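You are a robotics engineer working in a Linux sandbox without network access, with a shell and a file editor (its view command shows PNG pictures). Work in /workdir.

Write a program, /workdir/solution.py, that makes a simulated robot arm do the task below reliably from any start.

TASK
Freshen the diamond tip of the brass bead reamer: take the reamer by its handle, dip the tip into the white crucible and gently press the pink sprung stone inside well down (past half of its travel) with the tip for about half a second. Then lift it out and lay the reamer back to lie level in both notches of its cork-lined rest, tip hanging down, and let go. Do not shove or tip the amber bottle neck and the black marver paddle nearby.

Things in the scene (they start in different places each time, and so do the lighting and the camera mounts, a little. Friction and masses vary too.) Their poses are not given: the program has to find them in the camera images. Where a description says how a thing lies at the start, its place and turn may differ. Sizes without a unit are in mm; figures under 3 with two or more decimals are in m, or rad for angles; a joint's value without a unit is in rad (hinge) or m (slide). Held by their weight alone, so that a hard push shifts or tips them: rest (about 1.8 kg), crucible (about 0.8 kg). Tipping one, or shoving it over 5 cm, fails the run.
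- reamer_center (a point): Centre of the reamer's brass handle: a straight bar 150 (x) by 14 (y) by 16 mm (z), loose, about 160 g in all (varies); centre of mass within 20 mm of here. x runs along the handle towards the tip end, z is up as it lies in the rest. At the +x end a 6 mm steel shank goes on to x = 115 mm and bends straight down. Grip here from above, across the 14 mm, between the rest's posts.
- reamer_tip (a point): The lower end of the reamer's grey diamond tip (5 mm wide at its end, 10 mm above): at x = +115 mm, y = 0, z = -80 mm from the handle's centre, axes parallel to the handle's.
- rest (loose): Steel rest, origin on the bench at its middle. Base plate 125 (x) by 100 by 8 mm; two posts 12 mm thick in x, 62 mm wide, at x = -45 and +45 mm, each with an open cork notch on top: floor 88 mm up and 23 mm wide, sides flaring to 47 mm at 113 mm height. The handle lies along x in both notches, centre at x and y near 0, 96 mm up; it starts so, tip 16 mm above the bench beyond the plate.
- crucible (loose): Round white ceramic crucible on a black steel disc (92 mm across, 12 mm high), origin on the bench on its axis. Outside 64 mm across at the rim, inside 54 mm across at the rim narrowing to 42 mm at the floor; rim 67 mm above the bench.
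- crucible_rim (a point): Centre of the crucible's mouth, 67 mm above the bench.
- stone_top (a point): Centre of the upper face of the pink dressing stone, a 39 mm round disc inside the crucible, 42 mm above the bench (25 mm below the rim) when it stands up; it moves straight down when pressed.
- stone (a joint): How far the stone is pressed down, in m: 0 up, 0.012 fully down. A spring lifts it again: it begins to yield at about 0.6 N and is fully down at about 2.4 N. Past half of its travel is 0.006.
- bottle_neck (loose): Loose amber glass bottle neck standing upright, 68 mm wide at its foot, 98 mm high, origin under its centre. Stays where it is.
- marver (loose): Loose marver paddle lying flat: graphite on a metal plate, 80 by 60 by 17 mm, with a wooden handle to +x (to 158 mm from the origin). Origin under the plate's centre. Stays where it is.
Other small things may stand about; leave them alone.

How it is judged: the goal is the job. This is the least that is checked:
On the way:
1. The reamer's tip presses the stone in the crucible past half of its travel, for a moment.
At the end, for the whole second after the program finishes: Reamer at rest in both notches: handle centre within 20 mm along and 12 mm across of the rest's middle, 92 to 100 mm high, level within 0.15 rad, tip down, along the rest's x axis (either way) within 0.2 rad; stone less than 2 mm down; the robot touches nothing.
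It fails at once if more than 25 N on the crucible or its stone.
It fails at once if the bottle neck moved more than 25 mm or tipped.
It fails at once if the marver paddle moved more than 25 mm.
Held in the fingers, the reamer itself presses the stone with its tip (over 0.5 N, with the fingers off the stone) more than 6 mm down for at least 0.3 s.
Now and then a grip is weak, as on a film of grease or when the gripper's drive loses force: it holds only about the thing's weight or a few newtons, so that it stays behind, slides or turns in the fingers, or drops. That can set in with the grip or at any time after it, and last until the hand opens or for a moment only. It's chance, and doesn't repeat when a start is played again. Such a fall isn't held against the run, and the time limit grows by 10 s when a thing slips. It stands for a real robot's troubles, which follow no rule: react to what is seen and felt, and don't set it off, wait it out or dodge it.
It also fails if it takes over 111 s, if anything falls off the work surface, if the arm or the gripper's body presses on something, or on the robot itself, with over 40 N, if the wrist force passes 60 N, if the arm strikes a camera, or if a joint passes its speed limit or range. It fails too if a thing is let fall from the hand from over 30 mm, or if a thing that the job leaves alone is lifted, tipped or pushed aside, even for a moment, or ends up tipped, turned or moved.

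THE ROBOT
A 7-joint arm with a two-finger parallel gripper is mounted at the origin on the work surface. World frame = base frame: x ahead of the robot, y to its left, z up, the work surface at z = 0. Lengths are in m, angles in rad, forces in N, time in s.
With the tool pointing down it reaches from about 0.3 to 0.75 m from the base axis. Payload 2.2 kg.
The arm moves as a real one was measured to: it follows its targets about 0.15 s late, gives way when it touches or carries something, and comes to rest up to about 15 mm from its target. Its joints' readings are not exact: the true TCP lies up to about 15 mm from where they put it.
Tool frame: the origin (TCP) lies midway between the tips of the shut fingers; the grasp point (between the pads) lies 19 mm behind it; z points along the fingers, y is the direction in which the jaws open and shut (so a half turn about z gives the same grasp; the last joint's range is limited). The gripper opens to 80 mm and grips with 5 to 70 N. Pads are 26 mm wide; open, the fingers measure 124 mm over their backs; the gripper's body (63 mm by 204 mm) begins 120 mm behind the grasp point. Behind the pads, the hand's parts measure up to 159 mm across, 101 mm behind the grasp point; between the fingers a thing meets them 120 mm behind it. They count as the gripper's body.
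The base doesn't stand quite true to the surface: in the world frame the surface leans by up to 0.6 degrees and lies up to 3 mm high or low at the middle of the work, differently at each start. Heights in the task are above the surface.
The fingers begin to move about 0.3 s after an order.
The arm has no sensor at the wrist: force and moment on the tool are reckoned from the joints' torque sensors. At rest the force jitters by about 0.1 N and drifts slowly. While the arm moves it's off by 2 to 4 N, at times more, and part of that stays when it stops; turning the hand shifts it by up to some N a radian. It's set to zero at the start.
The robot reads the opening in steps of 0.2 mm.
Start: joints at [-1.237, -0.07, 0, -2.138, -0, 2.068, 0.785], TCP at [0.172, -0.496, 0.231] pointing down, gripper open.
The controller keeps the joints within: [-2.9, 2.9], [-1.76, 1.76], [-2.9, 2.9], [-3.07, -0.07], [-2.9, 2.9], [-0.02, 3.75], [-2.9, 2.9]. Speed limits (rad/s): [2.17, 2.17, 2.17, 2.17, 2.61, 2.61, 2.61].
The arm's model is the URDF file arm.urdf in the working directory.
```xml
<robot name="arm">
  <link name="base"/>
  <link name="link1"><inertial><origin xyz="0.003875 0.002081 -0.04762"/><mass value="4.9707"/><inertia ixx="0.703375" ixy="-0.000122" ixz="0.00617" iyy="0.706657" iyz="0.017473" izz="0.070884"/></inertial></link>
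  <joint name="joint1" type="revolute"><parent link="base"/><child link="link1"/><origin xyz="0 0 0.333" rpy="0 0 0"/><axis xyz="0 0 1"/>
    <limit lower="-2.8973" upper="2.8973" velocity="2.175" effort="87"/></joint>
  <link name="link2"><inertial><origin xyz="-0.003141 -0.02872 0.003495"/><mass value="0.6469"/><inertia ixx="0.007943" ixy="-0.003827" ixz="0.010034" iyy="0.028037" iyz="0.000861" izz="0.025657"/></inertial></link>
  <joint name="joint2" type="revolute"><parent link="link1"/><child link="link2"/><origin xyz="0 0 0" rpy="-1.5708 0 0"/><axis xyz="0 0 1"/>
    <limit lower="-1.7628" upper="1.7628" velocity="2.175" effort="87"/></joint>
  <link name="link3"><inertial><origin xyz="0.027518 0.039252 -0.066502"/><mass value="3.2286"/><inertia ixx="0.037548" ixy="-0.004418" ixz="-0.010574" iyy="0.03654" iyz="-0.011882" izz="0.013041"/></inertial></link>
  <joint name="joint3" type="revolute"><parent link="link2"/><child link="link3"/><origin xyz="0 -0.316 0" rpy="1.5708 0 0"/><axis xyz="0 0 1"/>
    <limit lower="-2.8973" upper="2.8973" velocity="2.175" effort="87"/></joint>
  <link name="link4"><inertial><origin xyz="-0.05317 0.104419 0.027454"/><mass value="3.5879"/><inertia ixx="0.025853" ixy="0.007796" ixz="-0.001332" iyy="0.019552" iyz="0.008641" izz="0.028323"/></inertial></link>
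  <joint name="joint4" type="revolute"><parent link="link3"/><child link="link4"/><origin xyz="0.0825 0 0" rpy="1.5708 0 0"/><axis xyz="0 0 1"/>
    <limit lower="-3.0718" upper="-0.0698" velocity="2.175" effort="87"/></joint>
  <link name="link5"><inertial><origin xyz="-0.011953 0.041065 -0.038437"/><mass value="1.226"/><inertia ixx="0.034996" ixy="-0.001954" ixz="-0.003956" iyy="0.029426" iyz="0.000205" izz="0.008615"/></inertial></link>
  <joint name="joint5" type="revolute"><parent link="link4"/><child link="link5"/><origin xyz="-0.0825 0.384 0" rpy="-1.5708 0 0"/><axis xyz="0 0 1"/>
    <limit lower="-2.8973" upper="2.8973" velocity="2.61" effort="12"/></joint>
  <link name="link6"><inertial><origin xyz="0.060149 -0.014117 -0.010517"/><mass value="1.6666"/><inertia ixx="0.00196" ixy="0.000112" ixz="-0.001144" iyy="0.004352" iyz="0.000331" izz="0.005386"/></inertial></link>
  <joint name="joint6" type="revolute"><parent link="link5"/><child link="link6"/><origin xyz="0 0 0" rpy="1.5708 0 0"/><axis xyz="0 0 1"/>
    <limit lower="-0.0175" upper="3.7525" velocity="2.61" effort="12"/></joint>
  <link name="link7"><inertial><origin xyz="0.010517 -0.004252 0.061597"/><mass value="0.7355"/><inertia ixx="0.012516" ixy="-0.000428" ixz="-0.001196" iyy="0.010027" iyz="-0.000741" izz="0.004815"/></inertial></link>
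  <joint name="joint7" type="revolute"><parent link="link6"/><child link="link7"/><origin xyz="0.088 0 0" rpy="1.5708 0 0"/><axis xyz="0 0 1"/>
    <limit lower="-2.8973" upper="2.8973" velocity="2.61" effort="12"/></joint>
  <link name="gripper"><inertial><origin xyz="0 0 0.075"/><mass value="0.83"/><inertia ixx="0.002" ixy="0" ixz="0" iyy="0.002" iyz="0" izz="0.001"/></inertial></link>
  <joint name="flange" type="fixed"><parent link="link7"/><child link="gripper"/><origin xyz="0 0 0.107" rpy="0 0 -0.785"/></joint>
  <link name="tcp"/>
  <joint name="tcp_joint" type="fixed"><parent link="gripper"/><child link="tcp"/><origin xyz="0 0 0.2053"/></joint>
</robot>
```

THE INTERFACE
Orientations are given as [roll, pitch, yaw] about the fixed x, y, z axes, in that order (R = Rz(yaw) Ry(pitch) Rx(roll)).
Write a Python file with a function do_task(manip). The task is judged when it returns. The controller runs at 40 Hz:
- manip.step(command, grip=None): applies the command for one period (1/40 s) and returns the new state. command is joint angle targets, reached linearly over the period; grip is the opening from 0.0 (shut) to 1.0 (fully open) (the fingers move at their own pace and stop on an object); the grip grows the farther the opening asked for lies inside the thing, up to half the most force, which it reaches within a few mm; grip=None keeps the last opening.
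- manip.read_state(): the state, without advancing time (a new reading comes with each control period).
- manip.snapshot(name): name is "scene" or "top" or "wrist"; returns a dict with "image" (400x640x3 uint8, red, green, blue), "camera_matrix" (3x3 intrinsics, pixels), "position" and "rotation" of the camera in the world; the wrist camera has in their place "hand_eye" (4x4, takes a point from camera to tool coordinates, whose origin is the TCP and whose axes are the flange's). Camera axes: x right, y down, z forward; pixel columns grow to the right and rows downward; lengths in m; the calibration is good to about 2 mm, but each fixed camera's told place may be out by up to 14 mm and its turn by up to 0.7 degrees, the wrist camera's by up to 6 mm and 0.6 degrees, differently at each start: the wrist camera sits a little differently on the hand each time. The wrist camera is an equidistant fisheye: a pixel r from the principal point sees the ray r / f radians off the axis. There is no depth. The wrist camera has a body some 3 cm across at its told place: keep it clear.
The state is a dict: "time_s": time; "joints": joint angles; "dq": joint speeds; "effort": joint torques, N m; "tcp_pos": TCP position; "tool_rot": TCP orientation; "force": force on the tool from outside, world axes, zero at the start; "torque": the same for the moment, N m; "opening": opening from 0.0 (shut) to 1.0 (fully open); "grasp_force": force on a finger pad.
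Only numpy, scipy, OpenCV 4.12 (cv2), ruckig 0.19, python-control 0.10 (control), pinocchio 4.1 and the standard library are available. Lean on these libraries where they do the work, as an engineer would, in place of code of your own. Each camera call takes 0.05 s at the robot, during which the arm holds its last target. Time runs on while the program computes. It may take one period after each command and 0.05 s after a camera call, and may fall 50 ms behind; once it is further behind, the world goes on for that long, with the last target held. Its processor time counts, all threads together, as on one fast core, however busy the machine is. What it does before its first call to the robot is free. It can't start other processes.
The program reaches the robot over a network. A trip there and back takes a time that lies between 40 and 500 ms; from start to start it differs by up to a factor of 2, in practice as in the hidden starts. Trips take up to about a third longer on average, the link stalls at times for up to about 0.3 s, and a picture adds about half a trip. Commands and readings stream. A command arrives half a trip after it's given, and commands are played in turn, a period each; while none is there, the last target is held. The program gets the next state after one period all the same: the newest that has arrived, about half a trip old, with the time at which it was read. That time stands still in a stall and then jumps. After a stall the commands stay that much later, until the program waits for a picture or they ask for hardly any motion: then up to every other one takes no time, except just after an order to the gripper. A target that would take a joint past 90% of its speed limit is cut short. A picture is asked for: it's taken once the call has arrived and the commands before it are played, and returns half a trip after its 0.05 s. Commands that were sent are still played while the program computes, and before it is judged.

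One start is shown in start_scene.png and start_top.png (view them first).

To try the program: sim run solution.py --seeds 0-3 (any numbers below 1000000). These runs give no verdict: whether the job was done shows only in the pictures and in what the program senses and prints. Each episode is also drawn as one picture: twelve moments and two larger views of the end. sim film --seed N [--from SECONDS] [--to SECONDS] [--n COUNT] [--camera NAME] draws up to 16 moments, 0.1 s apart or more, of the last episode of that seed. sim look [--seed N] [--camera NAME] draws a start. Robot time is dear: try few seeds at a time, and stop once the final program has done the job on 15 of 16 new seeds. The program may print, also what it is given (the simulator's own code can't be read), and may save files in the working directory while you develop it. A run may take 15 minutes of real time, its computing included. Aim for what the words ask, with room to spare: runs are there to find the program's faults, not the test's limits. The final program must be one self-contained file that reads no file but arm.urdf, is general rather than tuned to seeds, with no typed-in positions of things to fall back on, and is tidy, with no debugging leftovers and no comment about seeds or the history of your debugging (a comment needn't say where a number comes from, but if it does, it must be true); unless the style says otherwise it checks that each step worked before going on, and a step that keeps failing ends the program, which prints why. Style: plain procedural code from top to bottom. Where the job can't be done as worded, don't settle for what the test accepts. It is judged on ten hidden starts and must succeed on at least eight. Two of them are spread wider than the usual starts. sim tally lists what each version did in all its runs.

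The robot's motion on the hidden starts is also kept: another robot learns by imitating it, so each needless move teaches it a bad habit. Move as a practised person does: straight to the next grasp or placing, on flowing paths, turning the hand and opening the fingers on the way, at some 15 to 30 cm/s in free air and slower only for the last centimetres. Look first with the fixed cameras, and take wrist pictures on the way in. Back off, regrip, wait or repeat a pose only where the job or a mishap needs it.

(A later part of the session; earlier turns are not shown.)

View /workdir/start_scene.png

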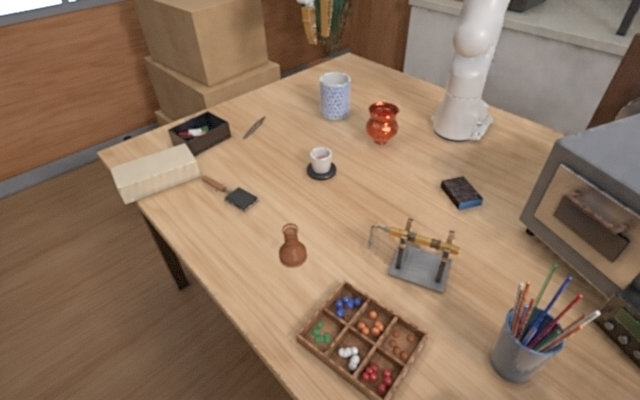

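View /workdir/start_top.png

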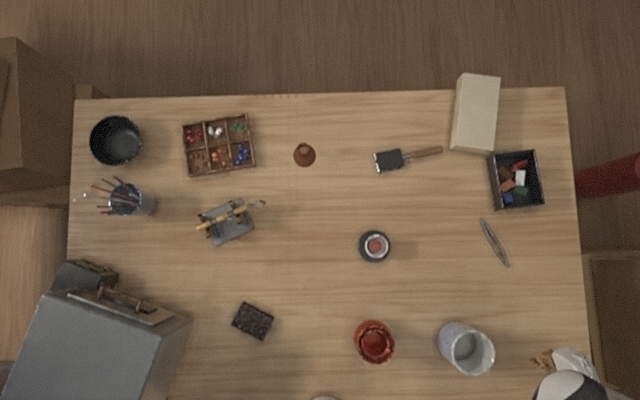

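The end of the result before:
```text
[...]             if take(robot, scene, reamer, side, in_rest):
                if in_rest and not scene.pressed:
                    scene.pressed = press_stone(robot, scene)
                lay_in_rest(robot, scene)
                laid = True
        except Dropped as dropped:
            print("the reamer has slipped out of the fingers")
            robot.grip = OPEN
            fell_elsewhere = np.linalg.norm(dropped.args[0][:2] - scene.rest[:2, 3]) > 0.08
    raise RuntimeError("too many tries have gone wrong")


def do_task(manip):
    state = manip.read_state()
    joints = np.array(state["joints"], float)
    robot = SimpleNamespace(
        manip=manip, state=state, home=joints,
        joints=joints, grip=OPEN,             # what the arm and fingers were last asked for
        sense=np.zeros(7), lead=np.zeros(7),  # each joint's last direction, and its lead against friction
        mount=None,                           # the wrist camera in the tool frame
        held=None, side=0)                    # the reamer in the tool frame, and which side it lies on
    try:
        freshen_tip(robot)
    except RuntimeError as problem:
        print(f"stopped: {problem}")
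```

```bash
cd /workdir; PYTHONPATH=dev python3 - <<'E'
from ed import R,B
R("    return SimpleNamespace(first_view=view, rest=rest, crucible=crucible, glassware=spot_glassware(view, maps, crucible),\n","    return SimpleNamespace(first_view=view, rest=rest, crucible=crucible,\n                           glassware=spot_glassware(view, maps, crucible),\n")
B("def see_held(","def see_crucible",'''def see_slipped_reamer(robot, view):
    """The held reamer, sought over all the ways it can have slid and turned in the fingers."""
    turns = view.tool @ GRASP @ grid(pitch=np.arange(-1.0, 1.45, 0.06))
    slides = grid(span(0.045, 0.0015), z=np.arange(-0.02, 0.006, 0.004))
    reamer = search(view, REAMER[robot.side], (turns[:, None] @ slides).reshape(-1, 4, 4))
    reamer, share = fit(view, REAMER[robot.side], reamer, [0.003, 0.002, 0.003, 0, 0.05, 0.02])
    if share > 0.38:
        return reamer
    gripped = apply(inverse(robot.held), PAD)  # hardly in sight: it hangs tip end down behind the fingers
    return view.tool @ GRASP @ pose(rpy=(0, 1.45 - slope(view.tool), 0)) @ pose(-gripped)


def see_held(robot, view, give=0.075):
    """Bring robot.held up to date and mask the reamer out of the view. True if it has slipped,
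    that is slid, or turned by more than the give of the pads."""
    known = view.tool @ robot.held
    reamer, share = fit(view, REAMER[robot.side], known, [0.0002, 0.002, 0.0002, 0, 0.05, 0.02])
    _, marks = fit(view, MARKS, reamer, np.zeros(6))
    if min(share, marks) < 0.4 or abs(slope(reamer) - slope(known)) > give:
        reamer = see_slipped_reamer(robot, view)
    slipped = abs(slope(reamer) - slope(known)) > give or np.linalg.norm((reamer - known)[:3, 3]) > 0.004
    if slipped:
        robot.held = inverse(view.tool) @ reamer
        print("the reamer has shifted in the fingers")
    for x0, x1, y, z in ((-0.075, 0.088, 0.008, 0), (0.088, 0.118, 0.003, 0), (0.11, 0.12, 0.005, -0.07)):
        hide(view, apply(reamer, [(x0, -y, z), (x0, y, z), (x1, -y, z), (x1, y, z)]))
    return slipped


''')
B("    robot.grip = SHUT\n    view","    robot.held = inverse(view.tool) @ reamer\n    if share < 0.35",'''    view = grip_and_look(robot)
    if robot.state["grasp_force"] < FIRM_GRIP:
        print("the grip feels weak")
        let_go(robot)
        view = grip_and_look(robot)
    reamer = reamer @ pose((0, (inverse(reamer) @ view.tool)[1, 3], 0))  # the fingers have centred it
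    places = grid(span(0.006, 0.001), span(0.002, 0.002), span(0.004, 0.002), yaw=span(0.04, 0.02))
    reamer = search(view, REAMER[side], reamer @ places)
    reamer, share = fit(view, REAMER[side], reamer, [0.003, 0.002, 0.003, 0, 0, 0.02])
''')
R("def take(",'''def grip_and_look(robot):
    robot.grip = SHUT
    return wrist_view(robot, settle=0.85)


def take(''')
R('''leg(raised(tool, 0.012), 0.12), leg(tool, SLOW),
                force_limit=14)''','''leg(raised(tool, 0.012), 0.12),
                leg(tool, SLOW), force_limit=14)''')
R('''    found = see_lying_reamer(view, notches @ grid(span(0.03, 0.002), span(0.008, 0.002), yaw=span(0.06, 0.03)))
''','''    places = grid(span(0.03, 0.002), span(0.01, 0.002), yaw=span(0.06, 0.03))
    found = see_lying_reamer(view, notches @ places)
''')
R('''        view = wrist_view(robot)
        found = see_lying_reamer(view, place @ grid(span(reach, 0.003), span(reach, 0.003), yaw=span(0.12, 0.04)))
''','''        places = grid(span(reach, 0.003), span(reach, 0.003), yaw=span(0.12, 0.04))
        found = see_lying_reamer(wrist_view(robot), place @ places)
''')
R('''    scene.rest = rest @ HALF_TURN if found and found[0][:3, 0] @ rest[:3, 0] < 0 else rest
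''','''    scene.rest = rest
    if found and found[0][:3, 0] @ rest[:3, 0] < 0:  # the tip is at the other end: turn the hand round
        scene.rest, scene.posture = rest @ HALF_TURN, None
        go_over_rest(robot, scene, LOOK_HEIGHT)
''')
R("# The arm's give and joint friction, fitted to where it came to rest in trial moves.","# A model of the arm's give: springs in the joints and at the hand, joint friction, and sag.")
R("\n                                            yaw=np.r_","\n                                             yaw=np.r_")
R("FAST, BRISK, SLOW = 0.28, 0.20, 0.04","FAST, BRISK, SLOW = 0.28, 0.20, 0.04  # m/s")
E
python3 -m pyflakes solution.py 2>&1 | head; grep -n "note\|seed" solution.py; sim run solution.py --seeds 1000-1007
```

```text
seed 1000: ran (22.63 s, 0.82 s of it while the program computed)
  peaks (forces smoothed over 0.04 s; joint_speed as a share of its limit): {'wrist_N': 3.6, 'joint_speed': 0.38}
  printed:
    the stone is seen 10.4 mm down
    done: the reamer lies in its rest, 2 mm along and 1 mm across
seed 1001: ran (23.34 s, 0.74 s of it while the program computed)
  peaks (forces smoothed over 0.04 s; joint_speed as a share of its limit): {'wrist_N': 3.56, 'joint_speed': 0.3}
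  printed:
    the stone is seen 11.9 mm down
    done: the reamer lies in its rest, 2 mm along and -2 mm across
seed 1002: ran (21.72 s, 0.82 s of it while the program computed)
  peaks (forces smoothed over 0.04 s; joint_speed as a share of its limit): {'wrist_N': 3.81, 'joint_speed': 0.41}
  printed:
    the stone is seen 10.2 mm down
    done: the reamer lies in its rest, 1 mm along and 1 mm across
seed 1003: ran (22.58 s, 0.78 s of it while the program computed)
  peaks (forces smoothed over 0.04 s; joint_speed as a share of its limit): {'wrist_N': 3.7, 'joint_speed': 0.29}
  printed:
    the stone is seen 11.5 mm down
    done: the reamer lies in its rest, 2 mm along and 0 mm across
seed 1004: ran (22.72 s, 0.73 s of it while the program computed)
  peaks (forces smoothed over 0.04 s; joint_speed as a share of its limit): {'wrist_N': 2.44, 'joint_speed': 0.31}
  printed:
    the stone is seen 12.2 mm down
    done: the reamer lies in its rest, -0 mm along and 0 mm across
seed 1005: ran (22.58 s, 0.79 s of it while the program computed)
  peaks (forces smoothed over 0.04 s; joint_speed as a share of its limit): {'wrist_N': 2.53, 'joint_speed': 0.29}
  printed:
    the stone is seen 12.4 mm down
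    done: the reamer lies in its rest, 1 mm along and 1 mm across
seed 1006: ran (23.56 s, 0.78 s of it while the program computed)
  peaks (forces smoothed over 0.04 s; joint_speed as a share of its limit): {'wrist_N': 3.12, 'joint_speed': 0.39}
  printed:
    the stone is seen 11.7 mm down
    done: the reamer lies in its rest, 2 mm along and 1 mm across
seed 1007: ran (21.56 s, 0.66 s of it while the program computed)
  peaks (forces smoothed over 0.04 s; joint_speed as a share of its limit): {'wrist_N': 5.79, 'joint_speed': 0.36}
  printed:
    the stone is seen 13.2 mm down
    done: the reamer lies in its rest, 1 mm along and 2 mm across
seed 1000 drawn, picture: /workdir/pics/film_44_1000.png
seed 1001 drawn, picture: /workdir/pics/film_44_1001.png
seed 1002 drawn, picture: /workdir/pics/film_44_1002.png
seed 1003 drawn, picture: /workdir/pics/film_44_1003.png
seed 1004 drawn, picture: /workdir/pics/film_44_1004.png
seed 1005 drawn, picture: /workdir/pics/film_44_1005.png
seed 1006 drawn, picture: /workdir/pics/film_44_1006.png
seed 1007 drawn, picture: /workdir/pics/film_44_1007.png
8 run
```

```bash
cd /workdir; sim run solution.py --seeds 1008-1015; python3 -c "
import cv2,glob,numpy as np
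F=sorted(glob.glob('pics/film_*_10??.png'),key=lambda f:f[-8:])
I=[cv2.resize(cv2.imread(f)[690:1010,130:470],None,fx=1.4,fy=1.4) for f in F]
cv2.imwrite('dev/m.png',np.vstack([np.hstack(I[i:i+4]) for i in range(0,16,4)]))"; sim tally | tail -8
```

View /workdir/dev/m.png

```text
seed 1008: ran (40.3 s, 1.43 s of it while the program computed)
  peaks (forces smoothed over 0.04 s; joint_speed as a share of its limit): {'wrist_N': 4.49, 'joint_speed': 0.35}
  printed:
    the reamer has shifted in the fingers
    the stone is seen 1.9 mm down
    the stone is seen 10.1 mm down
    done: the reamer lies in its rest, 4 mm along and 1 mm across
seed 1009: ran (23.67 s, 0.8 s of it while the program computed)
  peaks (forces smoothed over 0.04 s; joint_speed as a share of its limit): {'wrist_N': 3.7, 'joint_speed': 0.36}
  printed:
    the stone is seen 12.7 mm down
    done: the reamer lies in its rest, 1 mm along and 0 mm across
seed 1010: ran (21.23 s, 0.79 s of it while the program computed)
  peaks (forces smoothed over 0.04 s; joint_speed as a share of its limit): {'wrist_N': 3.4, 'joint_speed': 0.34}
  printed:
    the stone is seen 10.8 mm down
    done: the reamer lies in its rest, 1 mm along and 1 mm across
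seed 1011: ran (23.37 s, 0.77 s of it while the program computed)
  peaks (forces smoothed over 0.04 s; joint_speed as a share of its limit): {'wrist_N': 2.93, 'joint_speed': 0.34}
  printed:
    the stone is seen 11.2 mm down
    done: the reamer lies in its rest, 3 mm along and 2 mm across
seed 1012: ran (21.78 s, 0.73 s of it while the program computed)
  peaks (forces smoothed over 0.04 s; joint_speed as a share of its limit): {'wrist_N': 3.94, 'joint_speed': 0.32}
  printed:
    the stone is seen 11.1 mm down
    done: the reamer lies in its rest, 4 mm along and -0 mm across
seed 1013: ran (21.97 s, 0.73 s of it while the program computed)
  peaks (forces smoothed over 0.04 s; joint_speed as a share of its limit): {'wrist_N': 3.46, 'joint_speed': 0.3}
  printed:
    the stone is seen 13.3 mm down
    done: the reamer lies in its rest, 2 mm along and -0 mm across
seed 1014: ran (26.53 s, 0.79 s of it while the program computed)
  peaks (forces smoothed over 0.04 s; joint_speed as a share of its limit): {'wrist_N': 5.28, 'joint_speed': 0.33}
  printed:
    the grip feels weak
    the stone is seen 9.8 mm down
    done: the reamer lies in its rest, 3 mm along and -0 mm across
seed 1015: ran (23.92 s, 0.79 s of it while the program computed)
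  peaks (forces smoothed over 0.04 s; joint_speed as a share of its limit): {'wrist_N': 3.68, 'joint_speed': 0.61}
  printed:
    the stone is seen 12.7 mm down
    done: the reamer lies in its rest, 4 mm along and 2 mm across
seed 1008 drawn, picture: /workdir/pics/film_52_1008.png
seed 1009 drawn, picture: /workdir/pics/film_52_1009.png
seed 1010 drawn, picture: /workdir/pics/film_52_1010.png
seed 1011 drawn, picture: /workdir/pics/film_52_1011.png
seed 1012 drawn, picture: /workdir/pics/film_52_1012.png
seed 1013 drawn, picture: /workdir/pics/film_52_1013.png
seed 1014 drawn, picture: /workdir/pics/film_52_1014.png
seed 1015 drawn, picture: /workdir/pics/film_52_1015.png
8 run
version 7, dev/recorded.py: 6 runs, on seeds 40-45; peak wrist force 5 N, highest fall 0 mm, largest shift of a thing to be left alone 0 mm
version 8, dev/recorded.py: 2 runs, on seeds 7-8; peak wrist force 5 N, highest fall 132 mm, largest shift of a thing to be left alone 0 mm
version 9, dev/recorded.py: 1 runs, on seeds 9; peak wrist force 4 N, highest fall 0 mm, largest shift of a thing to be left alone 0 mm
version 10, dev/recorded.py: 2 runs, on seeds 9-10; peak wrist force 19 N, highest fall 0 mm, largest shift of a thing to be left alone 0 mm
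version 11, dev/recorded.py: 1 runs, on seeds 5; peak wrist force 8 N, highest fall 101 mm, largest shift of a thing to be left alone 0 mm
version 12, dev/recorded.py: 1 runs, on seeds 6; peak wrist force 3 N, highest fall 32 mm, largest shift of a thing to be left alone 0 mm
version 13, dev/recorded.py: 1 runs, on seeds 9; peak wrist force 9 N, highest fall 0 mm, largest shift of a thing to be left alone 0 mm
version 14, solution.py as it stands: 16 runs, on seeds 1000-1015; peak wrist force 6 N, highest fall 0 mm, largest shift of a thing to be left alone 0 mm
```

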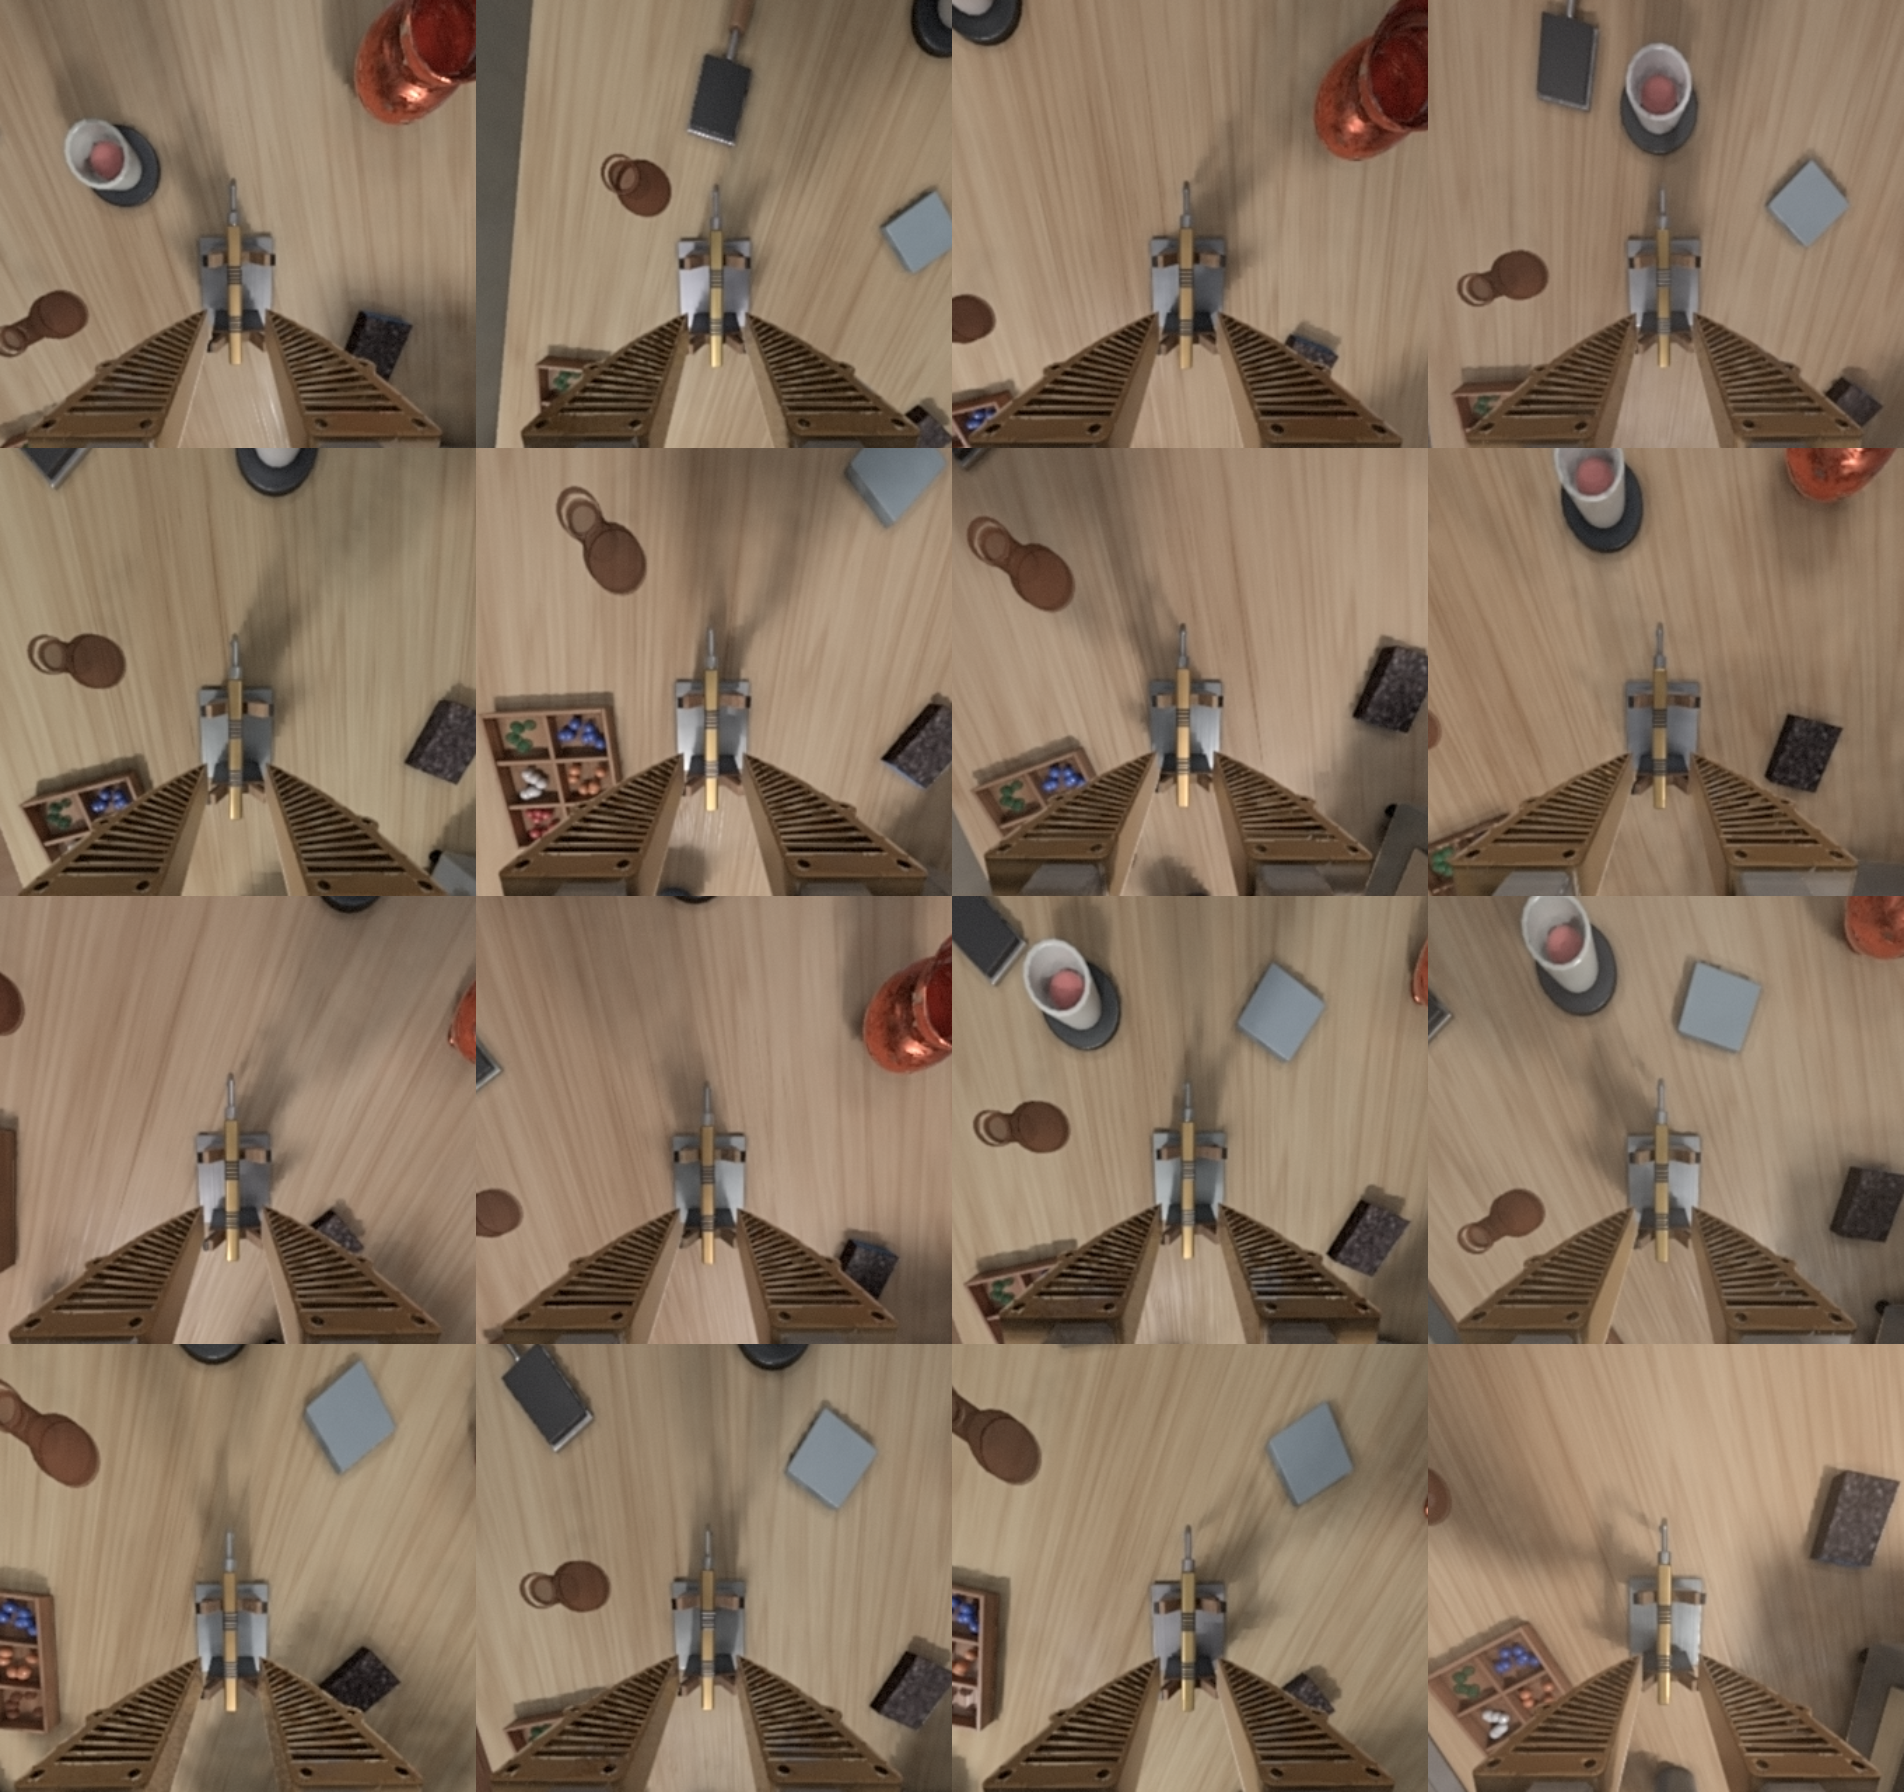

